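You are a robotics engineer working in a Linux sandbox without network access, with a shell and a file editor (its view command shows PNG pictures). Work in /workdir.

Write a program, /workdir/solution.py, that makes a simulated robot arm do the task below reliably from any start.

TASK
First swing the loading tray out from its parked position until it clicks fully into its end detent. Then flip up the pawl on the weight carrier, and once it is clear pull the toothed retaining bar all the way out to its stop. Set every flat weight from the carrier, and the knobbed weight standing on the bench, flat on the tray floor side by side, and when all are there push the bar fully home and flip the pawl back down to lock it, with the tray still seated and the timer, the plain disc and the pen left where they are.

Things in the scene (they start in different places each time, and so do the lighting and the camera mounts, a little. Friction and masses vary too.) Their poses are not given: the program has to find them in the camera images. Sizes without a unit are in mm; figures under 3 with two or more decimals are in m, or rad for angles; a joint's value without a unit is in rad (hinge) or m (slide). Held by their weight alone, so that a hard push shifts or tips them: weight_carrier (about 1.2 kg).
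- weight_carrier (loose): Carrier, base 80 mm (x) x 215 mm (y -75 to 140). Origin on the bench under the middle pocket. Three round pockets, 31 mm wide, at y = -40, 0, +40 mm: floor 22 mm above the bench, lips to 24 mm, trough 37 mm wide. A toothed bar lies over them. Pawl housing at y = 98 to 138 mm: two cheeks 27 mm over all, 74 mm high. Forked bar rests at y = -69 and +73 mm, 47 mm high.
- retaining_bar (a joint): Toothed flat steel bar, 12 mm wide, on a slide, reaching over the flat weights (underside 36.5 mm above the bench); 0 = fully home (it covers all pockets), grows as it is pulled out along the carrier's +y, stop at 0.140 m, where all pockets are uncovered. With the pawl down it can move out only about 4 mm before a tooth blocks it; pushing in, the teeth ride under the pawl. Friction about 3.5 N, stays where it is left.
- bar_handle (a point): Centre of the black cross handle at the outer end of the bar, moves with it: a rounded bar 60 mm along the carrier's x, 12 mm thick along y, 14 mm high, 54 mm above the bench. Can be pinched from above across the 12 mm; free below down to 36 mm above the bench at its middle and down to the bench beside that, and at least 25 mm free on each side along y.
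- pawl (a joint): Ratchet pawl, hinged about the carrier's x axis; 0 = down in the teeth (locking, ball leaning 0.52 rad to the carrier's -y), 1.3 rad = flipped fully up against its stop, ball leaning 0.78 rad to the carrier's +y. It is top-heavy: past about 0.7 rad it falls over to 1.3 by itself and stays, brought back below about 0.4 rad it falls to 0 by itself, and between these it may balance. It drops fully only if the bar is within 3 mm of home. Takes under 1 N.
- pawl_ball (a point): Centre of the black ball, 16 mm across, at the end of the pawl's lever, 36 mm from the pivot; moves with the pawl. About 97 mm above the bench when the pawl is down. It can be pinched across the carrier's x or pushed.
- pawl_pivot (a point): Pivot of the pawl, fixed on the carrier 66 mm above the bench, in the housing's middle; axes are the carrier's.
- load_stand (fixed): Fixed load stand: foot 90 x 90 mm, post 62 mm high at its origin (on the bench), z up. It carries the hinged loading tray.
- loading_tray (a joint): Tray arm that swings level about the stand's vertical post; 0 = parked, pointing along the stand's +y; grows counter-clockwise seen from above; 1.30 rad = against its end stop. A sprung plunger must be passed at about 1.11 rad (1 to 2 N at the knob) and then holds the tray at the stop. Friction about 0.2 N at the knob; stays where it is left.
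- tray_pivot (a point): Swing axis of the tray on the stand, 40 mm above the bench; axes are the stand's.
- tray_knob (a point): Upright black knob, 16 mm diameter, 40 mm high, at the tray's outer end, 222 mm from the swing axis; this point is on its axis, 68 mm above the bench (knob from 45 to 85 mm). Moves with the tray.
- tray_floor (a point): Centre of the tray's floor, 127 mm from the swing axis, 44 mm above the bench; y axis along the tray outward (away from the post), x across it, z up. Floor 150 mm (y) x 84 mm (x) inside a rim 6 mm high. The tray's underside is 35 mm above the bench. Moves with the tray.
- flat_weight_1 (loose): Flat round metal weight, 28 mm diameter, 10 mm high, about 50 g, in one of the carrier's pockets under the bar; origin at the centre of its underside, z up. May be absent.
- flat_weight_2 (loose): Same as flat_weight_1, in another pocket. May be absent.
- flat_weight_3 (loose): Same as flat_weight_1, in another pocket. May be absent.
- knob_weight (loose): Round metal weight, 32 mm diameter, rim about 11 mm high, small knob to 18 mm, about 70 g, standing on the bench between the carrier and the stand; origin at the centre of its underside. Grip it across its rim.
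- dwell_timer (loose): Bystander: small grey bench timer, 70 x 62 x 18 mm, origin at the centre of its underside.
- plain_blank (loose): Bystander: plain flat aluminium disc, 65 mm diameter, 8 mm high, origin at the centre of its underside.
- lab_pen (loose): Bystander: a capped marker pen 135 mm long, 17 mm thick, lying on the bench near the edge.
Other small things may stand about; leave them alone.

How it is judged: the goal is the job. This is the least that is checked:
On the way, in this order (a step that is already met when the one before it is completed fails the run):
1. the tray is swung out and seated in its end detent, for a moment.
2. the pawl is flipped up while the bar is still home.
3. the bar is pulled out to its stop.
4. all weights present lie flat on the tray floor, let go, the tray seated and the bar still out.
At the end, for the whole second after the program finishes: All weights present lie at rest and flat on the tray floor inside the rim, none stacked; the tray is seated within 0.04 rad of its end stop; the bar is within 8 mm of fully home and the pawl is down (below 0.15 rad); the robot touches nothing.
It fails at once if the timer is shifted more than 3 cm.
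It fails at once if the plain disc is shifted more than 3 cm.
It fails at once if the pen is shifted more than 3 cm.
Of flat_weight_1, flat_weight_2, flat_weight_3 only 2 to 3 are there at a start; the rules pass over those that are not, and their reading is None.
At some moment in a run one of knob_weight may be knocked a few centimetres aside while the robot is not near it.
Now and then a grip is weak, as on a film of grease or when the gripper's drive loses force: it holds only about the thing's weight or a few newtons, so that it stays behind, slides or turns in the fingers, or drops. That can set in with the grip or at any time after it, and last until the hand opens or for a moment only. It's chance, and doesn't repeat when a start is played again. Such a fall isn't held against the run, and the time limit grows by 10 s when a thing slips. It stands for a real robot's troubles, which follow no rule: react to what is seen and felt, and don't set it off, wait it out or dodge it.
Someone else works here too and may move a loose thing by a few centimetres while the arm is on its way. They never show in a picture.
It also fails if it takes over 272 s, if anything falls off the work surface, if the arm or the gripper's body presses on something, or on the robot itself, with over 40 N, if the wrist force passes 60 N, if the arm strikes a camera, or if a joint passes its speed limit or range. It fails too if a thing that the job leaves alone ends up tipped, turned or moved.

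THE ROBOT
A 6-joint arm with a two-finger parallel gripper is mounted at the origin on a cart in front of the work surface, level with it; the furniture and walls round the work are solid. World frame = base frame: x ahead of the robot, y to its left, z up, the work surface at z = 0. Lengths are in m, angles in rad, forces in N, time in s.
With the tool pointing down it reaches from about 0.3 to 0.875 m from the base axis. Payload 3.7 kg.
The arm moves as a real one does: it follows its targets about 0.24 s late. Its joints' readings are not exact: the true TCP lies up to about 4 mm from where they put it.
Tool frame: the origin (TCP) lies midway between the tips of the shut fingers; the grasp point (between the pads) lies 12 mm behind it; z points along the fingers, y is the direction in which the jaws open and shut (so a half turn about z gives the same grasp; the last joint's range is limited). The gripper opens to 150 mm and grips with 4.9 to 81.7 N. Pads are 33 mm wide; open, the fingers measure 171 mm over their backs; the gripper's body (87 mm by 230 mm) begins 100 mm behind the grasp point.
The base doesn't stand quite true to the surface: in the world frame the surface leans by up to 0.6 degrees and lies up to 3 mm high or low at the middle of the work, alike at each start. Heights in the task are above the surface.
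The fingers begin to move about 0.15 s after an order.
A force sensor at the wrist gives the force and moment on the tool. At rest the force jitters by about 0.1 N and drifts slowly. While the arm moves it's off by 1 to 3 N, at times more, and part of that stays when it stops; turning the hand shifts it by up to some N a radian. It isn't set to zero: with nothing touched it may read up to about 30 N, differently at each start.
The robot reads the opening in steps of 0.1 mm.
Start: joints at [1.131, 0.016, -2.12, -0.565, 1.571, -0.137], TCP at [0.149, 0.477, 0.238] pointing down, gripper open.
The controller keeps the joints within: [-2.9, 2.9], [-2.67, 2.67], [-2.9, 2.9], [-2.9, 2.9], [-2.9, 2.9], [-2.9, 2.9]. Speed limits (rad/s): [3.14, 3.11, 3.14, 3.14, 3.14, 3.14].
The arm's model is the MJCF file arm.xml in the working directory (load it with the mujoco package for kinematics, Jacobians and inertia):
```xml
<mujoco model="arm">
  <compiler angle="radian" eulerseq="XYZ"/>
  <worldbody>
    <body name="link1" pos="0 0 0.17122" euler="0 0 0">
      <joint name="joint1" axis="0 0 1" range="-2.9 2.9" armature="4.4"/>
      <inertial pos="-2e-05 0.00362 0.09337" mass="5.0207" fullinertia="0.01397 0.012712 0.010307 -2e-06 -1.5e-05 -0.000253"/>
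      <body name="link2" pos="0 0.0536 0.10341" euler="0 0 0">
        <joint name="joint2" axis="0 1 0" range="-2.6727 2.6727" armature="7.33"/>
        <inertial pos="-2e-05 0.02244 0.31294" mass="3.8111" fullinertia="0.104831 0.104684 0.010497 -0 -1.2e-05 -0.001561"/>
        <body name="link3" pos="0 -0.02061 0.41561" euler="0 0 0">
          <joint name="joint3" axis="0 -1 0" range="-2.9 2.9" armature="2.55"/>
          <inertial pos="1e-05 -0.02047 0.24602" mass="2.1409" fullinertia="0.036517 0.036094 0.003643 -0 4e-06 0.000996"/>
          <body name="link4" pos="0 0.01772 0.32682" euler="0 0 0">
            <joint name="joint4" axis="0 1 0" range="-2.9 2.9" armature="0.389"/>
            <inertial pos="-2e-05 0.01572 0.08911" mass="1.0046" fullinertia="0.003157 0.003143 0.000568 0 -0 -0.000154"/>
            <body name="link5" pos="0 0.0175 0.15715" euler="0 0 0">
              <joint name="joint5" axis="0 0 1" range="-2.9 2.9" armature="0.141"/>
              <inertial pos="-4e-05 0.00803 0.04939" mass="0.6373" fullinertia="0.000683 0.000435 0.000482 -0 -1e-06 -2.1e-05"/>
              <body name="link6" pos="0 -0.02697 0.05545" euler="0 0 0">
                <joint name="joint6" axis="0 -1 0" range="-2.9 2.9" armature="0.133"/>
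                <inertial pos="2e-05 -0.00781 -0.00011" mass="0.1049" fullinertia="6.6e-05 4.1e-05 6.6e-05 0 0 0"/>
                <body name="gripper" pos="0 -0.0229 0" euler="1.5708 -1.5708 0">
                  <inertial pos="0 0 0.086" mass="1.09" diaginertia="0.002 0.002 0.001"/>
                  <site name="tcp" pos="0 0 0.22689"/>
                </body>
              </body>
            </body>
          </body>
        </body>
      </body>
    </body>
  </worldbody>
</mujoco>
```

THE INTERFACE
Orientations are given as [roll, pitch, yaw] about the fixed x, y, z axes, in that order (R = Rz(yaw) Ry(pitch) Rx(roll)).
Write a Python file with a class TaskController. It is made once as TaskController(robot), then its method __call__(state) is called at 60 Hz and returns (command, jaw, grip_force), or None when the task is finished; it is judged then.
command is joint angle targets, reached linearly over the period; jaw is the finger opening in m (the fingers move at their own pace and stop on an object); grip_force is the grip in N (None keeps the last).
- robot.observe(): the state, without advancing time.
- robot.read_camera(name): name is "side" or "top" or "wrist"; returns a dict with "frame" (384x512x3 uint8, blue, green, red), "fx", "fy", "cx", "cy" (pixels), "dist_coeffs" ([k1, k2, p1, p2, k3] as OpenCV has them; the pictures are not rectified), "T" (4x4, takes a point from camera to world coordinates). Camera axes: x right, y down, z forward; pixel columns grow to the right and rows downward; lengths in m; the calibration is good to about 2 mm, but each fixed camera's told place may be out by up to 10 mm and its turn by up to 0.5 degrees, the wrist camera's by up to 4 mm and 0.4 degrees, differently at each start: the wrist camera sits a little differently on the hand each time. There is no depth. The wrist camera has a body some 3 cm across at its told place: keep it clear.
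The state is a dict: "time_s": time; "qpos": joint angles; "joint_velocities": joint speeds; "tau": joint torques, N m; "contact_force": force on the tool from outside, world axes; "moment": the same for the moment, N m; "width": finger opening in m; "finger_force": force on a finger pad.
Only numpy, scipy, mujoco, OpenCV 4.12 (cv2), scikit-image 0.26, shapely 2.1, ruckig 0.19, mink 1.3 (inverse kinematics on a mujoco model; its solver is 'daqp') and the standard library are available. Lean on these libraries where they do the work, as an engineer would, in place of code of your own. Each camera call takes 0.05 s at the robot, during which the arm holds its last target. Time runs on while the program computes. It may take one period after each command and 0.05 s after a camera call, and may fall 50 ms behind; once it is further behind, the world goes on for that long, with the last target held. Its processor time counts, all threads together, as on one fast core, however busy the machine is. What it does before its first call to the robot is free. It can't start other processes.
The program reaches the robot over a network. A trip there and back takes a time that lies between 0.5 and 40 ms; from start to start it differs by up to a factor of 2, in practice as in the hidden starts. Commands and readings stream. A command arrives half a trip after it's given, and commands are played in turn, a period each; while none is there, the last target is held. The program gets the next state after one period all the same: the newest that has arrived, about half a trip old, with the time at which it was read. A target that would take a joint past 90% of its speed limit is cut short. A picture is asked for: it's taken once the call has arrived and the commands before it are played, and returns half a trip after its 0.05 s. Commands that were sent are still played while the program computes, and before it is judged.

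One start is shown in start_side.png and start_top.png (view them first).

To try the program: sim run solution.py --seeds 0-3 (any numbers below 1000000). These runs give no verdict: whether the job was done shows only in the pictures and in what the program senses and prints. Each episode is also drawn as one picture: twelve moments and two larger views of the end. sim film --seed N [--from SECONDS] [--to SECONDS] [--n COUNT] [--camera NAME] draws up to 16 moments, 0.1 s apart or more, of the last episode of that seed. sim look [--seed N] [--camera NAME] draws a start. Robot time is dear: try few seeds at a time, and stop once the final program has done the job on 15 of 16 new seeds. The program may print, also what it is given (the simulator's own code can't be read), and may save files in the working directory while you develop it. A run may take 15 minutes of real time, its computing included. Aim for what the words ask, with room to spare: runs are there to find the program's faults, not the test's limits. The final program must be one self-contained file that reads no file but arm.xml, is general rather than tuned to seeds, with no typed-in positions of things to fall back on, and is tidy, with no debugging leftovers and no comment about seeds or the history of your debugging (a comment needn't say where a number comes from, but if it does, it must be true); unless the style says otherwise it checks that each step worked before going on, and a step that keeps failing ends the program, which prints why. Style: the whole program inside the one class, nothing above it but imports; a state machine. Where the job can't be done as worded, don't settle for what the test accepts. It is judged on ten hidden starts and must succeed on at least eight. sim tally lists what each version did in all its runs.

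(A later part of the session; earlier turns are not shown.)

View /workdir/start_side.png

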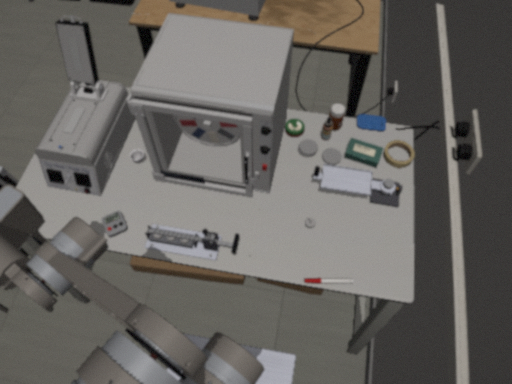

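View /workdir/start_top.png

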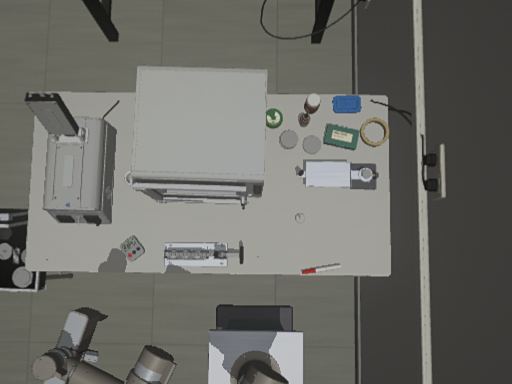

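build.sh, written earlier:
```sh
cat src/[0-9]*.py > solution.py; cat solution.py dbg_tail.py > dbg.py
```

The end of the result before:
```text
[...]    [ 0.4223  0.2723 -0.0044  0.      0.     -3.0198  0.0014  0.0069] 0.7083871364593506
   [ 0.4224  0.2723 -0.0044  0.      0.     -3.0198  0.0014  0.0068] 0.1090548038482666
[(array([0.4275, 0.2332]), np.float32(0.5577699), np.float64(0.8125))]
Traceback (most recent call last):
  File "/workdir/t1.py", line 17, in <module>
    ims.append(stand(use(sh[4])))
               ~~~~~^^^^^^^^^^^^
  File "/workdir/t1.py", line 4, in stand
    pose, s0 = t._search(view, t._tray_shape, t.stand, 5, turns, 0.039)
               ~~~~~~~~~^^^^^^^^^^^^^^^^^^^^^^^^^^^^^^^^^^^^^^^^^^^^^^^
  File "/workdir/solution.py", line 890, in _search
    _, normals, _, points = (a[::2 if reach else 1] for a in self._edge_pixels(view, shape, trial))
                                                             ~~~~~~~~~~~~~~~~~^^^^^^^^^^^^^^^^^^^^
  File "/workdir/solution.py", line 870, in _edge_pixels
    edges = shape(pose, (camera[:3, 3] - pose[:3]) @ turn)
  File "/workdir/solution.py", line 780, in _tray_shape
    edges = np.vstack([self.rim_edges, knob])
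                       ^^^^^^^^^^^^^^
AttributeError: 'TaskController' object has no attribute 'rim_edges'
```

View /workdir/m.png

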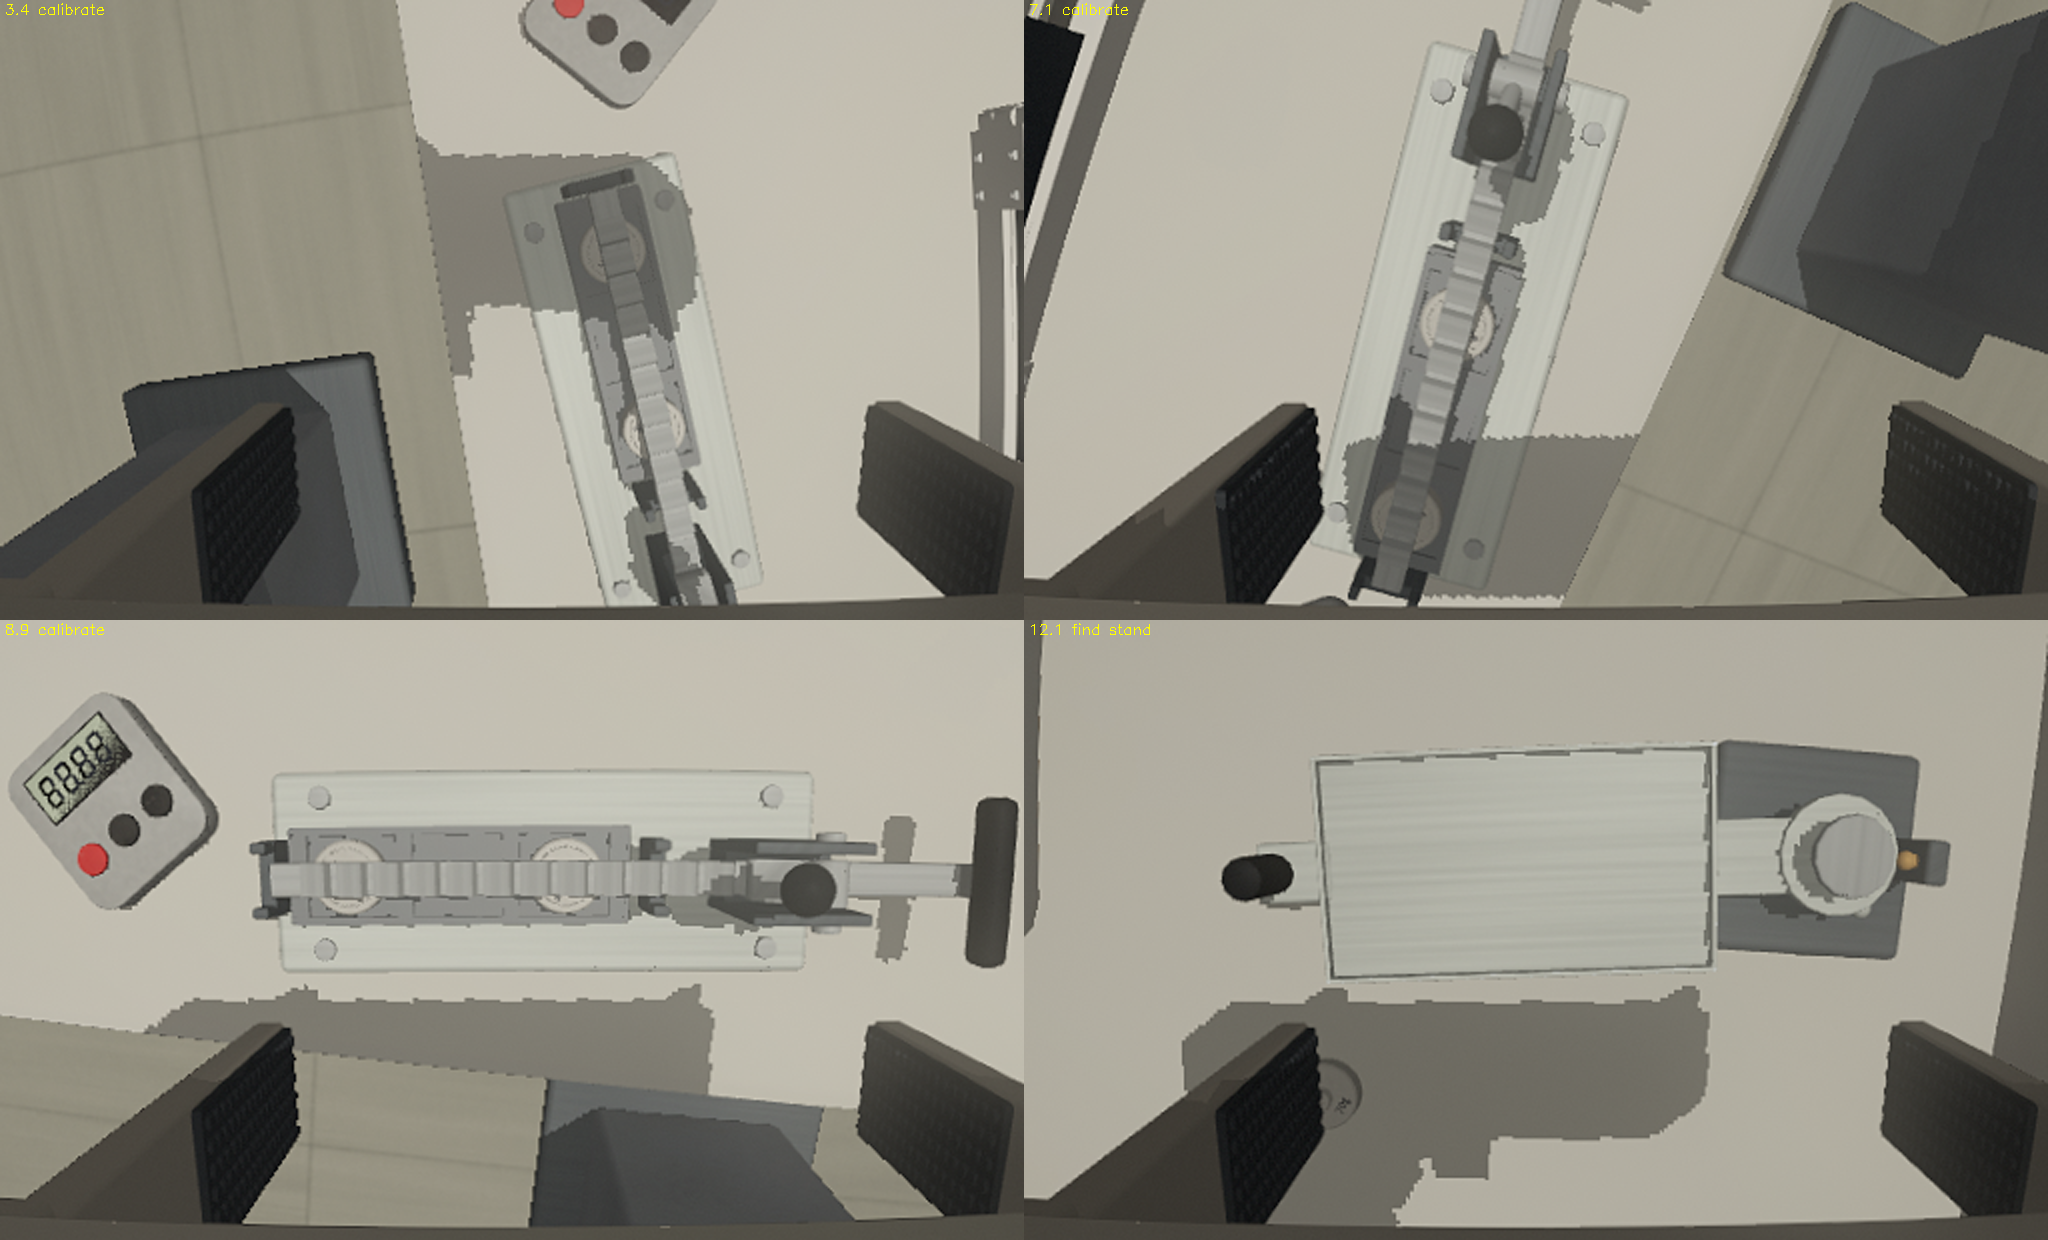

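```bash
cd /workdir; cat > ed.py <<'E'
import glob
def rep(a,b):
    hits=[f for f in glob.glob('src/*.py') if a in open(f).read()]
    assert len(hits)==1 and open(hits[0]).read().count(a)==1,(a,hits)
    s=open(hits[0]).read();open(hits[0],'w').write(s.replace(a,b))
def between(a,b,new):
    hits=[f for f in glob.glob('src/*.py') if a in open(f).read()]
    assert len(hits)==1 and open(hits[0]).read().count(a)==1,(a,hits)
    v=open(hits[0]).read();i=v.index(a);j=v.index(b,i) if b else len(v);open(hits[0],'w').write(v[:i]+new+v[j:])
E
python3 - <<'E'
from ed import *
rep("self._make_body_edges()\n","self._make_body_edges()\n        self.rim_edges = self._make_rim_edges()\n")
rep("        self._count_pockets(views[-1])\n","")
between("        found = []\n        for i, j in peak",None,'''        found, shape = [], self._weight_shape(kind)
        for i, j in peak_local_max(scores, 12, threshold_abs=0.25, exclude_border=size - 4, num_peaks=8):
            pose, _, _ = self._fit([view], shape, np.r_[grid[i, j], 0, 0, 0], [0.001, 0.001, 0, 0, 0, 0], reaches=(2, 2))
            found.append({"kind": kind, "pose": pose, "score": self._roundness(view, shape, pose)})
        return sorted((weight for weight in found if weight["score"] > 0.4), key=lambda weight: -weight["score"])

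    def _roundness(self, view, shape, pose):
        """How well the picture's edges follow a circle, in every direction: a square scores low."""
        pixels, normals, _, _ = self._edge_pixels(view, shape, pose)
        probes = pixels[:, None] + np.linspace(-1, 1, 5)[:, None] * normals[:, None]
        cosine, sine = self._orientation(*(self._sample(gradient, probes) for gradient in view["gradient"]))
        angles = 2 * np.arctan2(normals[:, 1:], normals[:, :1])
        agreement = np.hypot(cosine, sine) * np.maximum(np.cos(np.arctan2(sine, cosine) - angles), 0) ** 4
        by_direction = agreement.max(1).reshape(4, -1).mean(0)
        return np.sort(by_direction)[:len(by_direction) // 2].mean()
''')
rep("mount_spread=(0,) * 6):","mount_spread=(0,) * 6, reaches=(6, 3, 2)):")
rep("for reach in (6, 3, 2):","for reach in reaches:")
E
sed -i "s/,w\['share'\]//;s/range(4)/range(0)/" t1.py; sh build.sh; wc -l src/*; python3 t1.py
```

View /workdir/m.png

```text
   41 src/0_head.py
  336 src/1_machine.py
  213 src/2_skills.py
  121 src/3_motion.py
  329 src/4_vision.py
 1040 total
[ 0.4222  0.2691 -0.005   0.      0.     -3.021   0.      0.    ] 0.16661810874938965 set()
[(array([0.4276, 0.2286]), np.float64(0.6136966183406837)), (array([0.4177, 0.3094]), np.float64(0.5444756283657449))]
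[ 0.4259  0.2726 -0.0044  0.      0.     -3.0205  0.     -0.0144] 0.1450808048248291 {7}
[(array([0.4209, 0.3136]), np.float64(0.7711510183729507)), (array([0.431 , 0.2341]), np.float64(0.6311402124434332))]
[ 0.4223  0.2723 -0.0044  0.      0.     -3.0198  0.0014  0.0069] 0.1451127529144287 {6, 7}
[(array([0.4177, 0.3125]), np.float64(0.6456769450511368)), (array([0.4275, 0.2332]), np.float64(0.6288948228176791))]
[ 0.6581 -0.3581  0.0028 -0.0019  0.0014  0.0084  0.0868] 0.9084058063764858 0.8147058823529412 0.9029820487536776 0.8008130081300813
[ 0.6805 -0.3413  0.0022 -0.0016  0.0011  0.0585  0.1841] 0.9475353147760299 0.9176470588235294 0.8267060933754253 0.8760162601626016
[ 0.4284  0.2356 -0.0026  0.      0.     -3.1389  0.0004 -0.0059] {6, 7}
[ 0.4284  0.2355 -0.0025  0.      0.     -3.1387  0.0007  0.0031] {6, 7}
[ 0.4283  0.2353 -0.0025  0.      0.     -3.1378  0.     -0.0256] {7}
[ 0.4284  0.2358 -0.0024  0.      0.     -3.1402  0.      0.    ] set()
```

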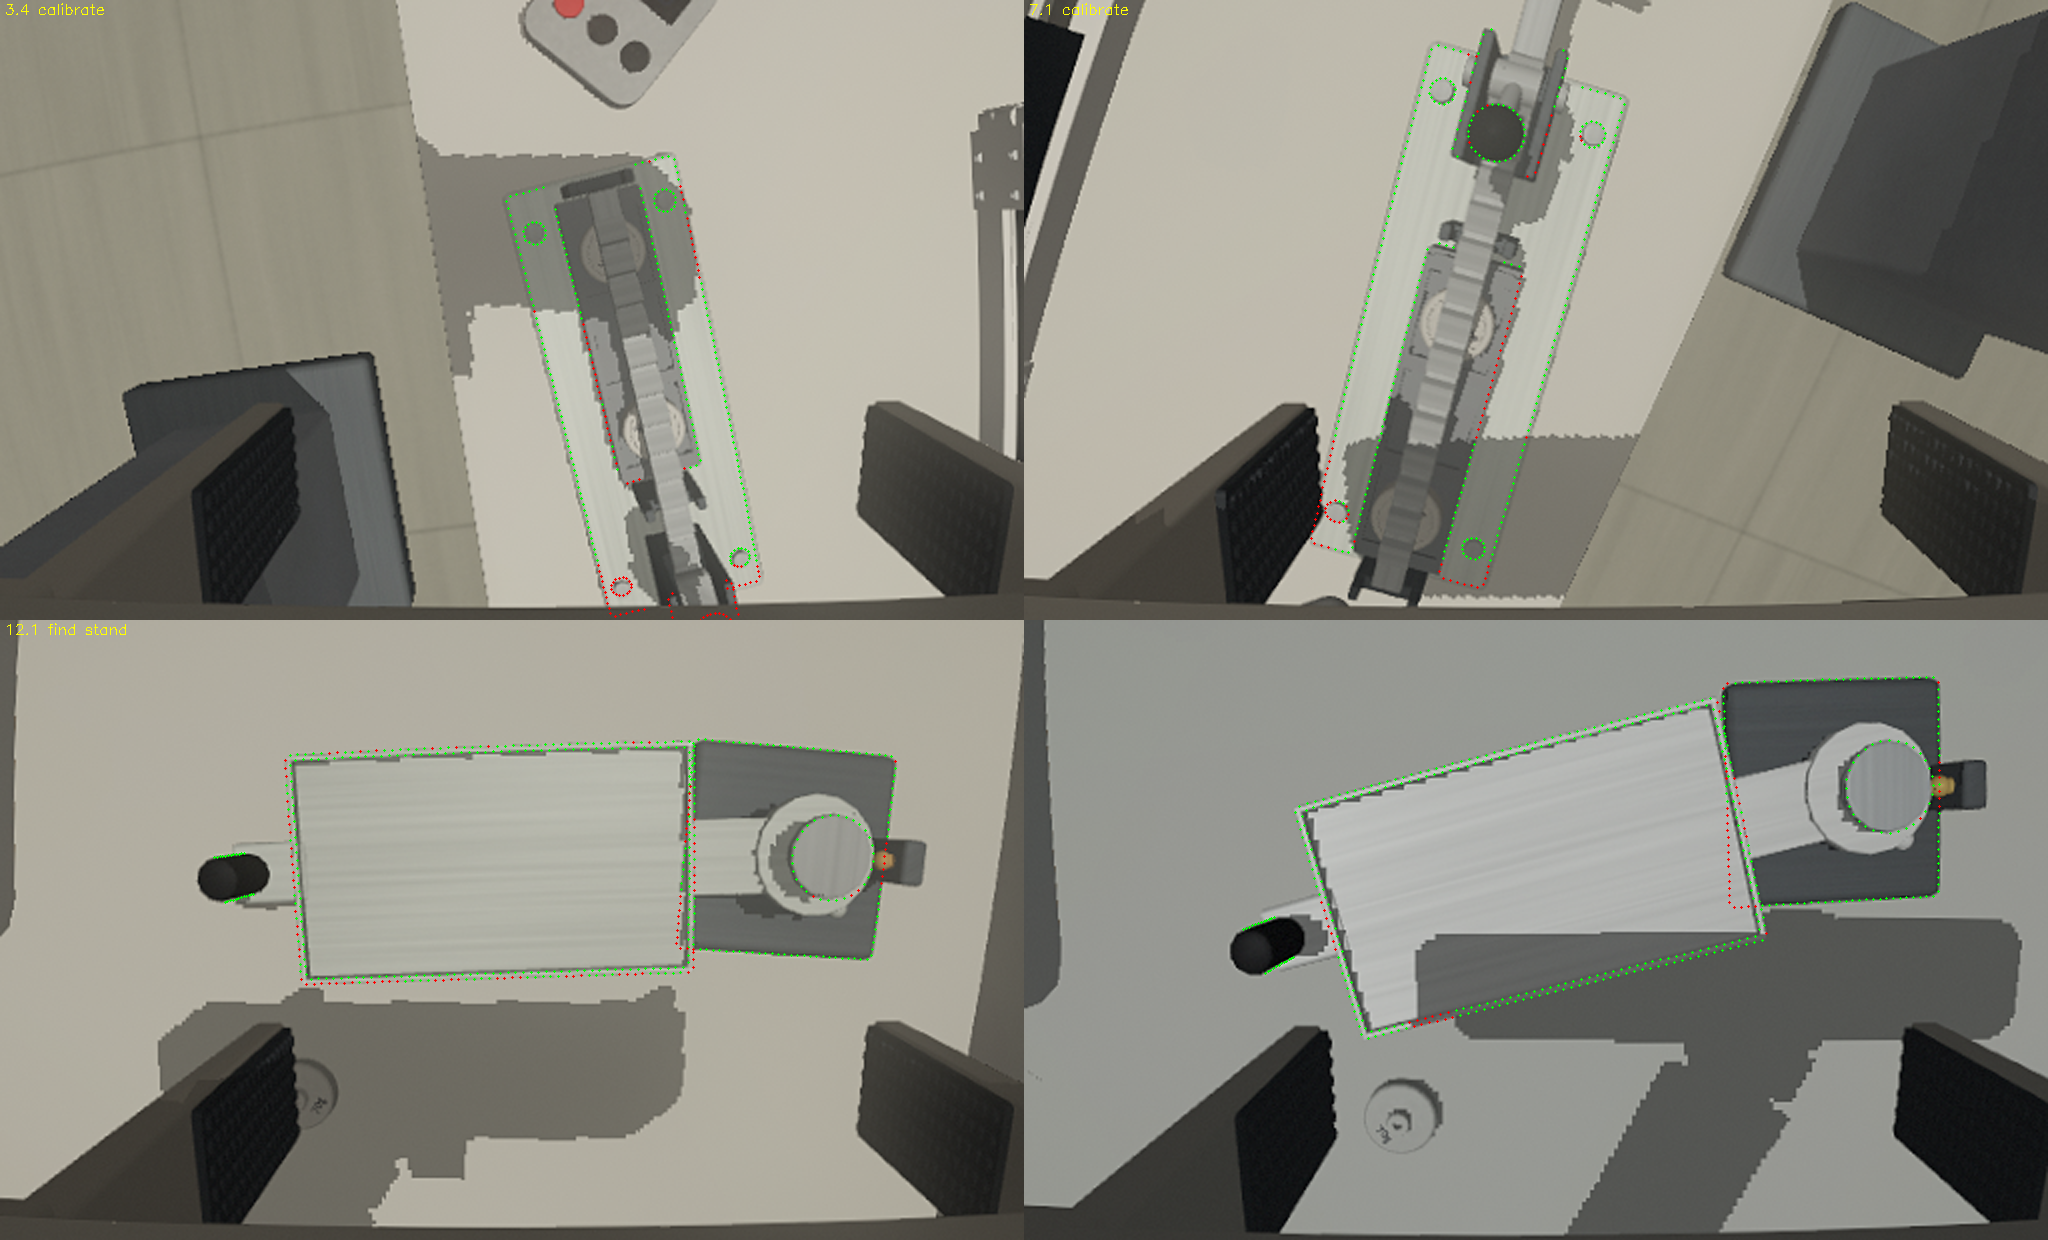

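```bash
cd /workdir; sed -i 's/((1.3, 0.025, 0.02, 0.17), (-1.3, 0.05, 0.03, 0.13), (0, 0.05, 0.04, 0.13))/((1.3, 0.02, 0.07, 0.15), (-1.3, 0.04, 0.015, 0.13), (0, 0.045, 0.055, 0.13))/' src/1_machine.py; sh build.sh; time sim run dbg.py --seeds 1; cat $(ls -t d/*.txt|head -1)
```

```text
seed 1: ran (57.9 s, 11.64 s of it while the program computed)
  peaks (forces smoothed over 0.04 s; joint_speed as a share of its limit): {'wrist_N': 10.1, 'joint_speed': 0.57}; upsets: ['knob_weight knocked at 38.6 s']
  printed:
    log 12491
    Giving up in state 'pull bar': the wrist camera does not show the carrier with its bar and pawl after 6 tries.
    carrier [ 0.4244  0.2698 -3.0264  0.0012  1.3727] from [0.4244 0.2699] stand [ 0.6585 -0.3583  0.0099  1.2996] {'the wrist camera does not show the carrier with its bar and pawl': 7}
seed 1 drawn, picture: /workdir/pics/film_4_1.png
1 run
   0.0 rough (array([ 0.4116,  0.2894,  0.    ,  0.    ,  0.    , -3.002 ]), 0.7998091578483582)
   0.0 rough (array([ 0.6515, -0.3373,  0.    ,  0.    ,  0.    ,  0.0698]), 0.792442798614502)
   0.0 ==> calibrate
   3.4 shot 0
   3.4   fit _carrier_shape [ 0.4215  0.2688 -0.0046  0.      0.     -3.0193  0.      0.0189]  0.87
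   6.2 shot 1
   6.2   fit _carrier_shape [ 0.4261  0.2724 -0.0048  0.      0.     -3.0206  0.     -0.0099]  0.89
   8.2 shot 2
   8.2   fit _carrier_shape [ 0.4222  0.2722 -0.0046  0.      0.     -3.0211  0.0014  0.0025]  0.94
   8.2   fit _carrier_shape [ 0.4244  0.2699 -0.0046  0.0055 -0.0044 -3.0236  0.0013  0.0137] [ 0.0029  0.002   0.     -0.0022 -0.0033  0.0031] 0.88
   8.2   fit _carrier_shape [ 0.4244  0.2699 -0.0047  0.0076 -0.005  -3.0258  0.0013  0.0189] [ 0.0031  0.0019  0.     -0.0027 -0.0039  0.0051] 0.88
   8.2 ==> find stand
  11.4 shot 3
  11.4   fit _tray_shape [ 0.6587 -0.358   0.002   0.      0.      0.0995  0.    ]  0.80
  11.4   fit _stand_shape [ 0.6582 -0.3582  0.0028 -0.0021  0.0014  0.0099  0.0873]  0.80
  11.4 ==> seat tray
  20.3   feel True left 13.2 mm [ 0.444  -0.3006  0.0649 -0.2579] F [-0.1  5.8  3.2] w 20.1
  23.0 shot 4
  23.0   fit _tray_shape [ 0.6584 -0.3583  0.0028 -0.0021  0.0014  0.0099  1.2964]  0.34
  25.4 shot 5
  25.4   fit _tray_shape [ 0.6585 -0.3583  0.0028 -0.0021  0.0014  0.0099  1.2996]  0.52
  25.4 ==> raise pawl
  29.5 shot 6
  29.5   fit _carrier_shape [ 0.4243  0.2698 -0.0048  0.0076 -0.005  -3.0256  0.0013  0.011 ]  0.94
  34.8 ==> raise pawl
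  36.0 shot 7
  36.0   fit _carrier_shape [ 0.4243  0.2698 -0.0048  0.0076 -0.005  -3.0261  0.0013  1.3739]  0.95
  36.0 ==> pull bar
  36.4 shot 8
  36.4   fit _carrier_shape [ 0.4244  0.2698 -0.0048  0.0076 -0.005  -3.0264  0.0012  1.3727]  0.94
  44.0   feel False left 0.0 mm [ 0.463  -0.0621  0.0443  0.1152] F [-0.4  3.3  1.4] w 15.0
  45.1 ==> pull bar
  46.9 shot 9
  46.9   fit _body_shape [ 0.4297  0.2369 -0.0049  0.0076 -0.005  -3.0278  0.0012  1.3727]  0.49
  46.9   fit _carrier_shape [ 0.4335  0.2031 -0.0048  0.0076 -0.005  -3.0284  0.0012  1.3727]  0.67
  48.9 shot 10
  48.9   fit _body_shape [ 0.4295  0.2358 -0.0049  0.0076 -0.005  -3.0281  0.0012  1.3727]  0.50
  48.9   fit _carrier_shape [ 0.4332  0.2029 -0.0049  0.0076 -0.005  -3.0275  0.0012  1.3727]  0.61
  50.9 shot 11
  50.9   fit _body_shape [ 0.429   0.237  -0.0049  0.0076 -0.005  -3.025   0.0012  1.3727]  0.50
  50.9   fit _carrier_shape [ 0.433   0.2024 -0.005   0.0076 -0.005  -3.0259  0.0012  1.3727]  0.59
  52.9 shot 12
  52.9   fit _body_shape [ 0.4282  0.2418 -0.0049  0.0076 -0.005  -3.0226  0.0012  1.3727]  0.51
  52.9   fit _carrier_shape [ 0.433   0.2017 -0.005   0.0076 -0.005  -3.0247  0.0012  1.3727]  0.59
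  53.8 shot 13
  53.8   fit _body_shape [ 0.4292  0.2339 -0.0049  0.0076 -0.005  -3.0258  0.0012  1.3727]  0.52
  53.8   fit _carrier_shape [ 0.4329  0.2018 -0.005   0.0076 -0.005  -3.0262  0.0012  1.3727]  0.61
  54.7 shot 14
  54.7   fit _body_shape [ 0.4291  0.2351 -0.0049  0.0076 -0.005  -3.0263  0.0012  1.3727]  0.53
  54.7   fit _carrier_shape [ 0.4329  0.2018 -0.005   0.0076 -0.005  -3.0263  0.0012  1.3727]  0.61
  55.7 shot 15
  55.7   fit _body_shape [ 0.4291  0.2352 -0.0049  0.0076 -0.005  -3.0264  0.0012  1.3727]  0.52
  55.7   fit _carrier_shape [ 0.4319  0.211  -0.005   0.0076 -0.005  -3.026   0.0012  1.3727]  0.56
  55.7 ==> park
  56.6 ==> done

real	0m48.461s
user	0m0.028s
sys	0m0.000s
```

```bash
cd /workdir; cat > lg.py <<'E'
import sys
from off import *
sh,log,top=load(sys.argv[1]);a,b,n=map(float,sys.argv[2:5])
for s,r in [x for x in log if a<x[1][0]<b][::int(n)]:
    p=t._tool(r[11:])[:3,3]*1000
    print('%.2f %s cmd %.1f %.1f %.1f %.2f act %.1f %.1f %.1f F %.1f %.1f %.1f w %.1f ff %.1f'%(r[0],s,*r[1:4]*1000,r[4],*p,*r[5:8],r[8]*1000,r[9]))
E
cat > sv.py <<'E'
import sys
from off import *
sh,log,top=load(sys.argv[1]);I=list(map(int,sys.argv[2:]))
k=2 if len(I)<=6 else 1
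mont([draw(sh[i],k=k) for i in I],4//k)
E
python3 lg.py 12491 38 45 12; python3 lg.py 12491 17 21 9;python3 sv.py 12491 4 5 8 9
```

View /workdir/m.png

```text
38.01 pull bar cmd 446.6 79.7 98.9 0.12 act 447.8 80.3 117.4 F -0.2 0.2 0.1 w 31.9 ff 0.0
38.21 pull bar cmd 446.6 79.7 71.1 0.12 act 447.7 80.0 102.0 F 0.5 0.4 -0.6 w 31.9 ff 0.0
38.41 pull bar cmd 446.6 79.7 48.8 0.12 act 447.5 79.9 77.3 F 0.1 1.0 0.0 w 31.9 ff 0.0
38.61 pull bar cmd 446.6 79.7 43.2 0.12 act 446.5 79.8 54.9 F 0.2 -0.0 -1.1 w 31.9 ff 0.0
38.81 pull bar cmd 446.6 79.7 43.2 0.12 act 446.4 79.8 45.7 F 0.4 0.1 0.1 w 31.9 ff 0.0
39.01 pull bar cmd 446.6 79.7 43.2 0.12 act 447.0 79.8 44.4 F -0.1 0.3 0.0 w 31.9 ff 0.0
39.21 pull bar cmd 446.6 79.7 43.2 0.12 act 446.9 79.7 43.7 F -0.1 0.3 0.0 w 31.9 ff 0.0
39.41 pull bar cmd 446.6 79.7 43.2 0.12 act 446.7 79.8 43.4 F -0.5 2.9 -0.0 w 16.5 ff 1.3
39.61 pull bar cmd 446.7 78.6 43.2 0.12 act 446.7 80.3 43.3 F -0.5 3.3 1.4 w 15.0 ff 1.8
39.81 pull bar cmd 447.4 73.0 43.2 0.12 act 446.9 78.9 43.3 F -0.5 3.8 2.0 w 15.0 ff 1.7
40.01 pull bar cmd 448.6 62.7 43.3 0.12 act 447.5 74.0 43.3 F -0.9 3.8 3.0 w 15.0 ff 2.0
40.21 pull bar cmd 450.2 49.0 43.4 0.12 act 448.7 64.7 43.3 F -1.1 5.1 5.9 w 15.0 ff 3.2
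40.41 pull bar cmd 451.8 35.1 43.5 0.12 act 450.3 52.2 43.3 F -0.4 4.7 8.4 w 15.0 ff 4.2
40.61 pull bar cmd 453.4 21.2 43.6 0.12 act 451.7 38.6 43.4 F -0.6 4.5 7.9 w 15.0 ff 4.4
40.81 pull bar cmd 455.0 7.3 43.7 0.12 act 453.1 24.8 43.5 F -1.0 5.0 7.6 w 15.0 ff 4.1
41.01 pull bar cmd 456.6 -6.6 43.8 0.12 act 454.6 10.9 43.6 F -0.2 5.3 6.9 w 15.0 ff 3.9
41.21 pull bar cmd 458.2 -20.5 44.0 0.12 act 456.0 -3.0 43.7 F -0.2 3.7 4.9 w 15.0 ff 3.4
41.41 pull bar cmd 459.8 -34.4 44.1 0.12 act 457.5 -17.0 43.9 F -0.9 3.8 3.2 w 15.0 ff 2.7
41.61 pull bar cmd 461.1 -45.3 44.1 0.12 act 459.3 -30.8 44.0 F -0.2 3.2 1.8 w 15.0 ff 2.4
41.81 pull bar cmd 461.8 -51.6 44.2 0.12 act 460.7 -42.2 44.1 F -0.7 3.1 2.1 w 15.0 ff 2.4
42.01 pull bar cmd 462.0 -53.2 44.2 0.12 act 461.5 -49.3 44.2 F -0.5 3.4 2.0 w 15.0 ff 2.3
42.21 pull bar cmd 462.0 -53.2 44.2 0.12 act 461.8 -52.2 44.2 F -0.4 3.2 2.0 w 15.0 ff 2.3
42.41 pull bar cmd 462.1 -53.8 44.2 0.12 act 461.9 -52.8 44.2 F -0.5 3.5 1.9 w 15.0 ff 2.4
42.61 pull bar cmd 462.2 -55.2 44.2 0.12 act 462.0 -53.6 44.2 F -0.5 3.4 1.9 w 15.0 ff 2.4
42.81 pull bar cmd 462.4 -56.6 44.2 0.12 act 462.2 -54.9 44.2 F -0.3 3.4 1.6 w 15.0 ff 2.4
43.01 pull bar cmd 462.5 -58.0 44.2 0.12 act 462.3 -56.3 44.2 F -0.5 3.2 1.5 w 15.0 ff 2.4
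43.21 pull bar cmd 462.7 -59.3 44.2 0.12 act 462.5 -57.6 44.2 F -0.6 3.6 1.5 w 15.0 ff 2.4
43.41 pull bar cmd 462.9 -60.7 44.3 0.12 act 462.6 -59.0 44.2 F -0.6 3.3 1.6 w 15.0 ff 2.4
43.61 pull bar cmd 463.0 -62.1 44.3 0.12 act 462.8 -60.4 44.2 F -0.4 3.3 1.5 w 15.0 ff 2.4
43.81 pull bar cmd 463.0 -62.1 44.3 0.12 act 462.9 -61.6 44.3 F -0.2 3.1 1.2 w 15.0 ff 2.3
44.01 pull bar cmd 463.0 -62.1 44.3 0.12 act 463.0 -61.9 44.3 F -0.4 3.2 1.3 w 15.0 ff 2.4
44.21 pull bar cmd 463.0 -62.1 44.3 0.12 act 463.1 -62.9 44.4 F 0.0 0.2 -0.1 w 25.3 ff 0.0
44.41 pull bar cmd 463.0 -62.1 46.6 0.12 act 463.0 -62.9 44.4 F 0.1 0.2 -0.2 w 30.0 ff 0.0
44.61 pull bar cmd 463.0 -62.1 68.6 0.12 act 461.8 -62.3 46.0 F -0.1 0.3 -0.7 w 30.0 ff 0.0
44.81 pull bar cmd 463.0 -62.1 103.6 0.12 act 462.2 -62.3 64.3 F 1.4 -0.1 -0.5 w 30.0 ff 0.0
17.01 seat tray cmd 486.8 -217.1 64.8 -0.69 act 504.0 -198.6 64.4 F -0.0 0.6 0.8 w 20.1 ff 0.1
17.16 seat tray cmd 477.7 -229.0 64.8 -0.62 act 493.7 -209.4 64.4 F 0.1 1.6 0.4 w 20.1 ff 0.1
17.31 seat tray cmd 469.4 -241.5 64.8 -0.55 act 484.1 -220.8 64.5 F 0.2 0.6 -0.2 w 20.1 ff 0.3
17.46 seat tray cmd 462.0 -254.5 64.9 -0.49 act 475.5 -232.4 64.6 F 0.5 2.4 1.8 w 20.1 ff 1.0
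17.61 seat tray cmd 455.4 -268.0 64.9 -0.42 act 467.5 -245.0 64.6 F -1.2 1.8 1.2 w 20.1 ff 0.5
17.76 seat tray cmd 450.3 -280.5 65.0 -0.36 act 460.2 -258.1 64.6 F 0.8 0.9 0.6 w 20.1 ff 0.5
17.91 seat tray cmd 447.7 -288.1 65.0 -0.32 act 454.2 -271.0 65.3 F -0.3 0.6 -0.3 w 20.1 ff 0.0
18.06 seat tray cmd 447.0 -290.2 65.0 -0.31 act 450.3 -281.2 65.9 F -0.1 0.7 0.3 w 20.1 ff 0.0
18.21 seat tray cmd 447.0 -290.2 65.0 -0.31 act 448.2 -286.7 65.7 F -0.1 0.3 0.3 w 20.1 ff 0.0
18.36 seat tray cmd 447.0 -290.2 65.0 -0.31 act 447.5 -288.8 65.3 F -0.2 0.1 0.3 w 20.1 ff 0.0
18.51 seat tray cmd 447.0 -290.2 65.0 -0.31 act 447.2 -289.6 65.1 F -0.4 0.2 0.4 w 20.1 ff 0.0
18.66 seat tray cmd 446.7 -291.2 65.0 -0.31 act 447.1 -289.9 65.0 F -0.3 0.2 0.3 w 20.1 ff 0.0
18.81 seat tray cmd 446.3 -292.3 65.0 -0.30 act 446.8 -290.6 65.0 F -0.2 0.2 0.3 w 20.1 ff 0.0
18.96 seat tray cmd 446.0 -293.4 65.0 -0.30 act 446.5 -291.6 65.0 F -0.2 0.1 0.2 w 20.1 ff 0.0
19.11 seat tray cmd 445.6 -294.5 65.0 -0.29 act 446.2 -292.7 65.0 F -0.3 0.0 0.1 w 20.1 ff 0.0
19.26 seat tray cmd 445.3 -295.6 65.0 -0.29 act 445.8 -293.8 65.0 F -0.1 -0.1 0.2 w 20.1 ff 0.0
19.41 seat tray cmd 445.0 -296.7 65.0 -0.28 act 445.5 -294.9 65.0 F -0.1 0.0 0.2 w 20.1 ff 0.0
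19.56 seat tray cmd 444.7 -297.9 65.0 -0.27 act 445.2 -296.0 65.0 F -0.1 0.1 0.1 w 20.1 ff 0.0
19.71 seat tray cmd 444.3 -299.0 65.0 -0.27 act 444.9 -297.1 65.0 F -0.5 -0.1 0.4 w 20.1 ff 0.0
19.86 seat tray cmd 444.0 -300.1 65.0 -0.26 act 444.5 -298.2 65.0 F -0.3 0.0 0.2 w 20.1 ff 0.0
20.01 seat tray cmd 443.7 -301.2 65.0 -0.26 act 444.2 -299.4 65.0 F -0.3 0.1 0.2 w 20.1 ff 0.0
20.16 seat tray cmd 443.4 -302.4 65.0 -0.25 act 443.9 -300.5 65.0 F -0.4 0.4 0.4 w 20.1 ff 0.0
20.31 seat tray cmd 444.0 -300.6 64.9 -0.26 act 443.9 -300.7 64.9 F -0.2 6.2 3.5 w 20.1 ff 3.0
20.46 seat tray cmd 444.0 -300.6 64.9 -0.26 act 443.9 -300.9 64.9 F 0.6 1.7 0.9 w 20.7 ff 0.6
20.61 seat tray cmd 444.0 -300.6 64.9 -0.26 act 443.4 -301.4 64.8 F -0.3 -0.0 0.2 w 40.8 ff 0.0
20.76 seat tray cmd 444.0 -300.6 65.5 -0.26 act 443.4 -301.4 64.8 F -0.3 0.1 0.3 w 44.9 ff 0.0
20.91 seat tray cmd 444.0 -300.6 75.2 -0.26 act 443.7 -301.1 64.9 F -0.4 -0.3 0.0 w 45.0 ff 0.0
```

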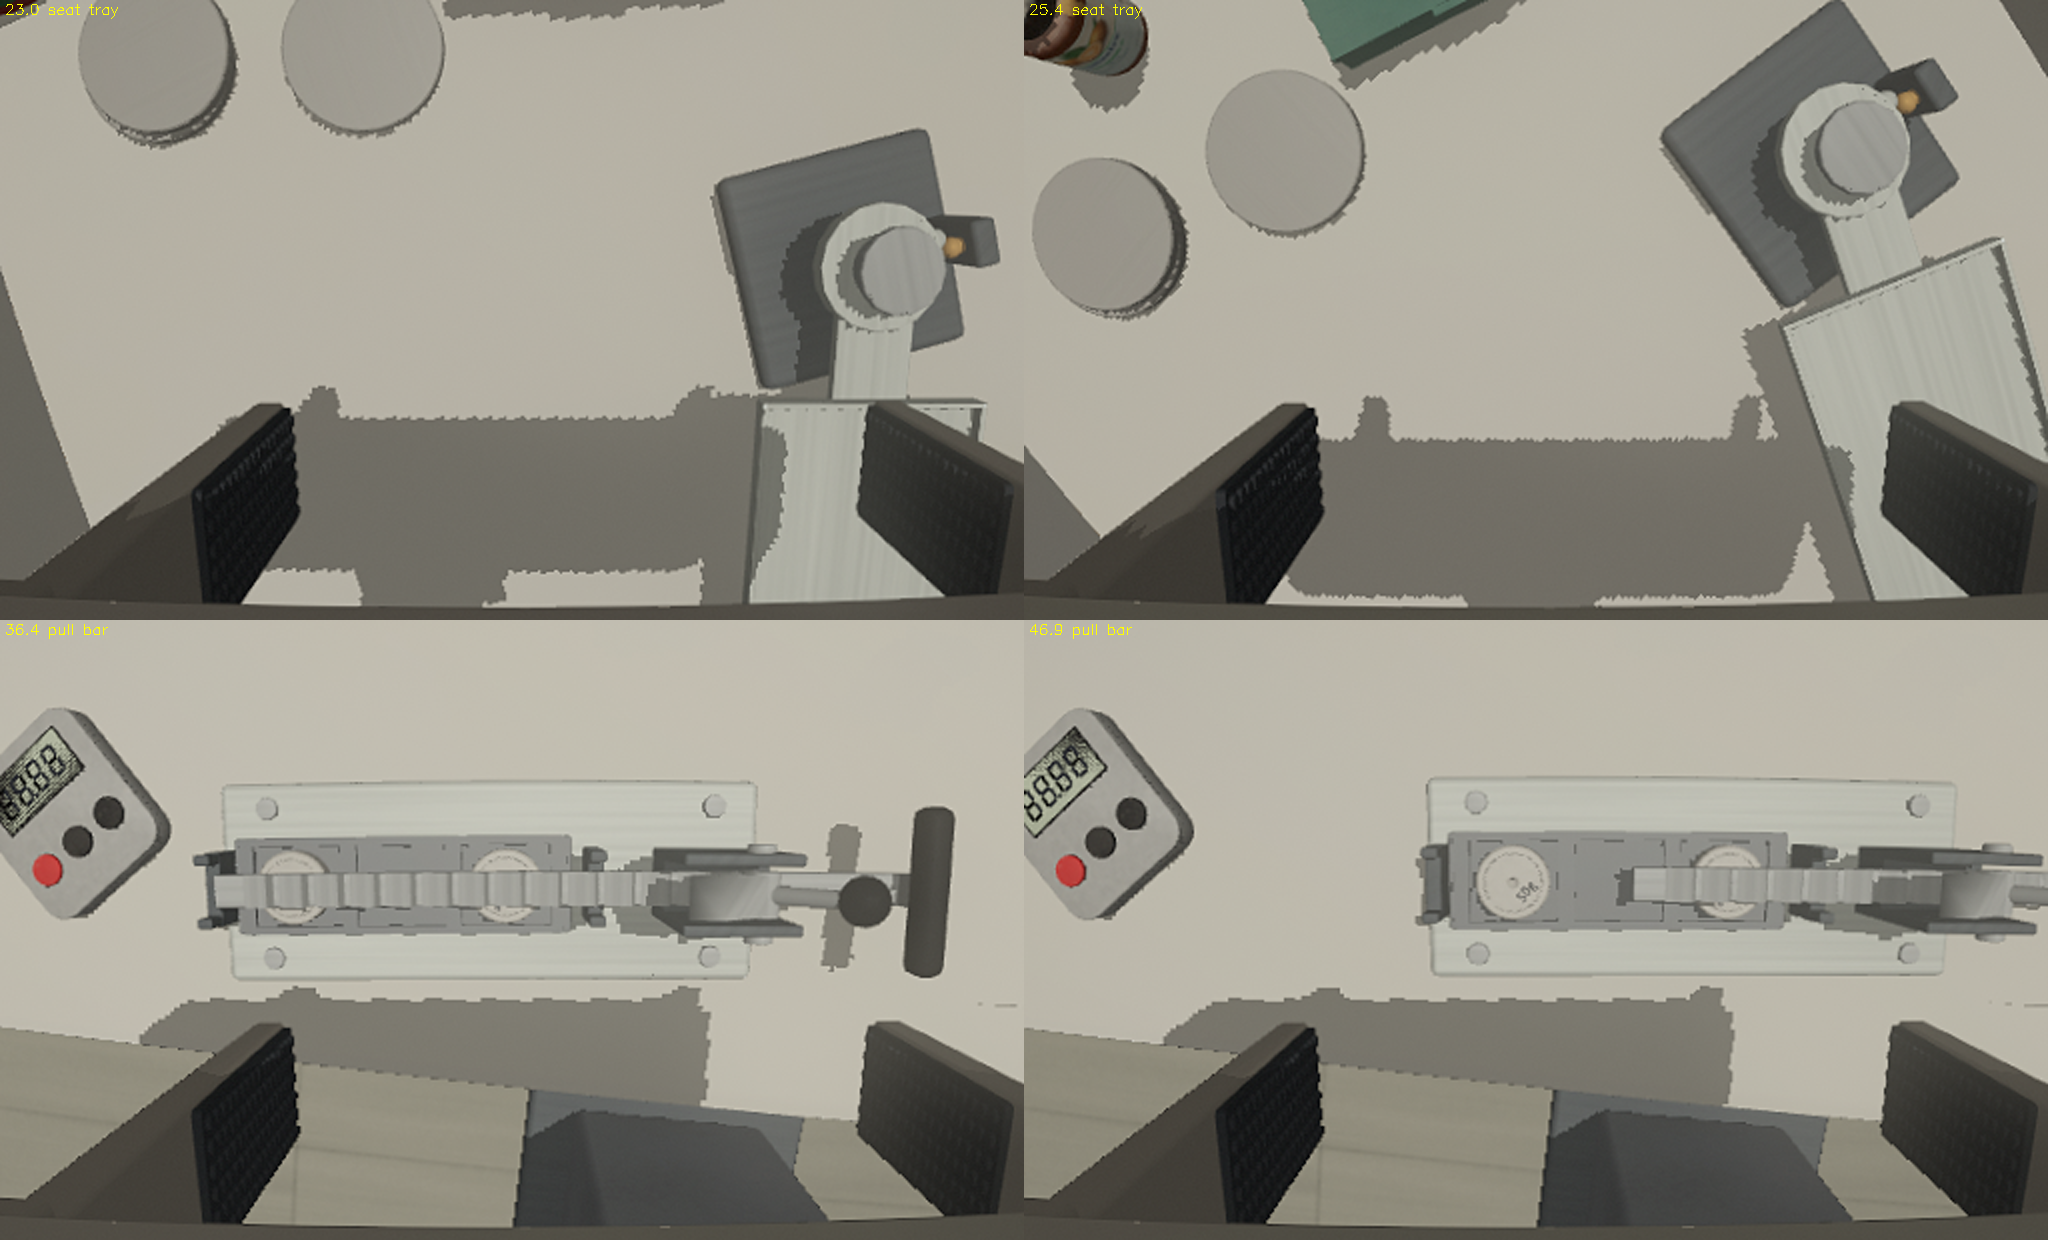

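```bash
cd /workdir; sim film --seed 1 --from 39.2 --to 42.2 --n 16 --camera wrist; ls -t pics | head -1; cp pics/$(ls -t pics | head -1) m.png
```

View /workdir/m.png

```text
picture: /workdir/pics/part_0_1.png
part_0_1.png
```

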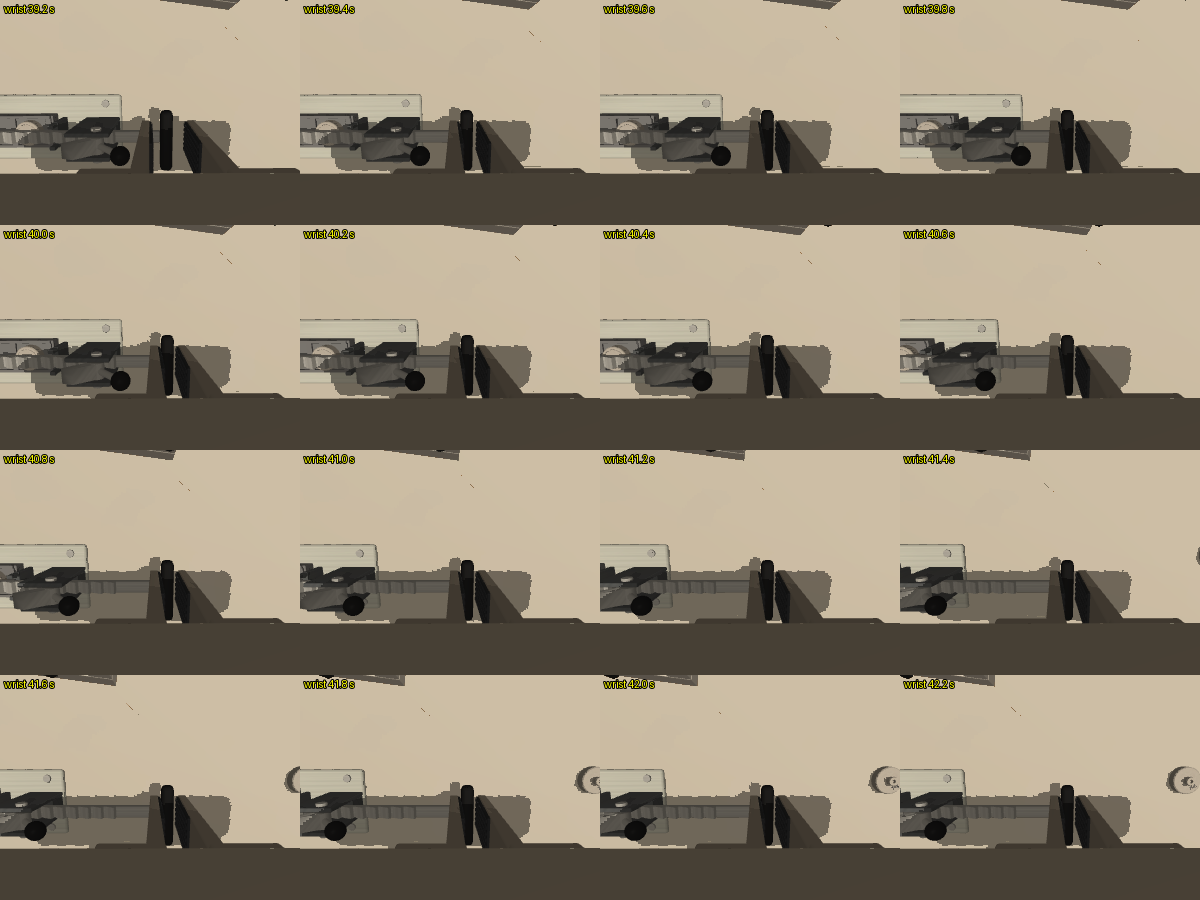

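```bash
cd /workdir; python3 - <<'E'
from ed import *
between("    def _slide_bar(self","    def _touch_top",'''    def _slide_bar(self, goal):
        """Grips the handle and slides the bar to a stop."""
        start = self.carrier[self.BAR]
        way = np.sign(goal - start)

        def at(bar):
            tips = [0, self.HANDLE_Y + bar, self.HANDLE_Z - 0.0075]
            return np.r_[self._to_world(self.carrier, tips), self._lengthwise_yaw()]

        self.jaw = 0.026
        yield from self._travel(self._above(at(start)))
        yield from self._set_jaw(0.026)
        yield from self._descend(at(start))
        self.unloaded = np.array(self.sensed["contact_force"])
        self.grip = self.FIRM_GRIP
        yield from self._set_jaw(0.0)
        if 0.009 < self.sensed["width"] < 0.016:
            near = goal - way * min(0.004, abs(goal - start))
            yield from self._drag([at(bar) for bar in self._ramp(start, near, 0.035, 0.1)],
                                  self._creep(at(near), at(goal + way * 0.004), 0.007))
            self.carrier[self.BAR] = np.clip(self._to_local(self.carrier, self.hand[:3])[1] - self.HANDLE_Y,
                                             0, self.BAR_OUT)
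        self.grip = self.GRIP
        yield from self._set_jaw(0.022)
        yield from self._move(self.hand + [0, 0, 0.015, 0], pace=self.SLOW)

    def _drag(self, stroke, approach):
        """Moves the gripped handle along a stroke, then along the slow approach until the stop is felt.

        The bar can be stiffer than the carrier's hold on the bench, so the hand bears down on the
        handle meanwhile. If that force is lost, the grip is slipping and the move is broken off.
        """
        settling = [stroke[-1]] * 20
        path = [stroke[0]] * 40 + stroke + settling
        slow_from = len(path)
        way = (approach[-1] - approach[0])[:3] / np.linalg.norm((approach[-1] - approach[0])[:3])
        forces, sunk, sliding = collections.deque(maxlen=12), 0.0, np.inf
        for step, hand in enumerate([*path, *approach, *[approach[-1]] * 15]):
            forces.append(self.sensed["contact_force"] - self.unloaded)
            mean = np.mean(forces, 0)
            if step == slow_from:
                sliding = -mean @ way
            if -forces[-1] @ way > sliding + 2.0 or np.linalg.norm(forces[-1]) > 25:
                break
            if sunk >= self.MAX_SINK and mean[2] < 3.0:
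                print("The grip on the handle is slipping.")
                break
            sunk = np.clip(sunk + 2e-4 * (self.BEAR_DOWN - forces[-1][2]) * self.PERIOD, -self.MAX_SINK, self.MAX_SINK)
            self._command(hand - [0, 0, sunk, 0])
            yield
        self._command(self._actual())
        for _ in range(60):
            if (self.sensed["contact_force"] - self.unloaded)[2] < 4.0:
                break
            self._command(self.hand + [0, 0, 0.004 * self.PERIOD, 0])
            yield

''')
rep("    OPEN = 0.150\n","    OPEN, GRIP, FIRM_GRIP = 0.150, 30.0, 70.0\n    BEAR_DOWN, MAX_SINK = 10.0, 0.003           # force on the bar's handle; travel allowed for it\n")
rep("self.OPEN, 30.0\n","self.OPEN, self.GRIP\n")
rep("        yield from self._set_jaw(0.045)\n        yield from self._rise()\n","        yield from self._set_jaw(0.045)\n        self.stand[self.SWING] = self.SEATED\n")
rep("0.06 + self.carrier[self.BAR] / 2","0.085 + self.carrier[self.BAR] / 2")
E
sh build.sh; time sim run dbg.py --seeds 1; tail -n +14 $(ls -t d/*.txt|head -1)
```

```text
seed 1: ran (48.55 s, 4.57 s of it while the program computed)
  peaks (forces smoothed over 0.04 s; joint_speed as a share of its limit): {'wrist_N': 13.68, 'joint_speed': 0.57}; upsets: ['knob_weight knocked at 38.6 s']
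  printed:
    log 12491
    Traceback (most recent call last):
      File "/workdir/dbg.py", line 1106, in __call__
        try: r=super().__call__(st)
               ~~~~~~~~~~~~~~~~^^^^
      File "/workdir/dbg.py", line 89, in __call__
        next(self.running)
        ~~~~^^^^^^^^^^^^^^
      File "/workdir/dbg.py", line 203, in _pull_bar
        self._count_pockets(view)
        ~~~~~~~~~~~~~~~~~~~^^^^^^
      File "/workdir/dbg.py", line 510, in _count_pockets
        found = self._find_weights(view, "flat", self._to_world(self.carrier, [0, 0, self.POCKET_FLOOR]), 0.05)
      File "/workdir/dbg.py", line 1100, in _find_weights
        f=super()._find_weights(v,k,c,r)
      File "/workdir/dbg.py", line 1065, in _find_weights
        pose, _, _ = self._fit([view], shape, np.r_[grid[i, j], 0, 0, 0], [0.001, 0.001, 0, 0, 0, 0], reaches=(2, 2))
                     ~~~~~~~~~^^^^^^^^^^^^^^^^^^^^^^^^^^^^^^^^^^^^^^^^^^^^^^^^^^^^^^^^^^^^^^^^^^^^^^^^^^^^^^^^^^^^^^^
    TypeError: TaskController._fit() got an unexpected keyword argument 'reaches'
    
    carrier [ 0.4251  0.266  -3.0272  0.1416  1.2962] from [0.4244 0.2699] stand [ 0.6583 -0.3579  0.0104  1.295 ] {}
seed 1 drawn, picture: /workdir/pics/film_5_1.png
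1 run
  11.3   fit _tray_shape [ 0.6587 -0.358   0.002   0.      0.      0.0999  0.    ]  0.80
  11.3   fit _stand_shape [ 0.6583 -0.3582  0.0029 -0.0022  0.0014  0.0104  0.0871]  0.80
  11.3 ==> seat tray
  20.2   feel True left 13.3 mm [ 0.444  -0.3006  0.0649 -0.2573] F [0.  6.3 3.4] w 20.1
  22.6 shot 4
  22.6   fit _tray_shape [ 0.6583 -0.3579  0.0029 -0.0022  0.0014  0.0104  1.295 ]  0.88
  22.6 ==> raise pawl
  26.6 shot 5
  26.6   fit _carrier_shape [ 0.4241  0.2699 -0.0049  0.0075 -0.0049 -3.0255  0.0009  0.0025]  0.94
  31.8 ==> raise pawl
  33.0 shot 6
  33.0   fit _carrier_shape [ 0.4241  0.2698 -0.0049  0.0075 -0.0049 -3.0258  0.0009  1.3412]  0.95
  33.0 ==> pull bar
  33.3 shot 7
  33.3   fit _carrier_shape [ 0.4241  0.2698 -0.0049  0.0075 -0.0049 -3.0256  0.0009  1.3432]  0.95
  44.7 ==> pull bar
  47.0 shot 8
  47.0   fit _carrier_shape [ 0.4251  0.266  -0.0054  0.0075 -0.0049 -3.0272  0.1416  1.2962]  0.95

real	0m37.639s
user	0m0.017s
sys	0m0.012s
```

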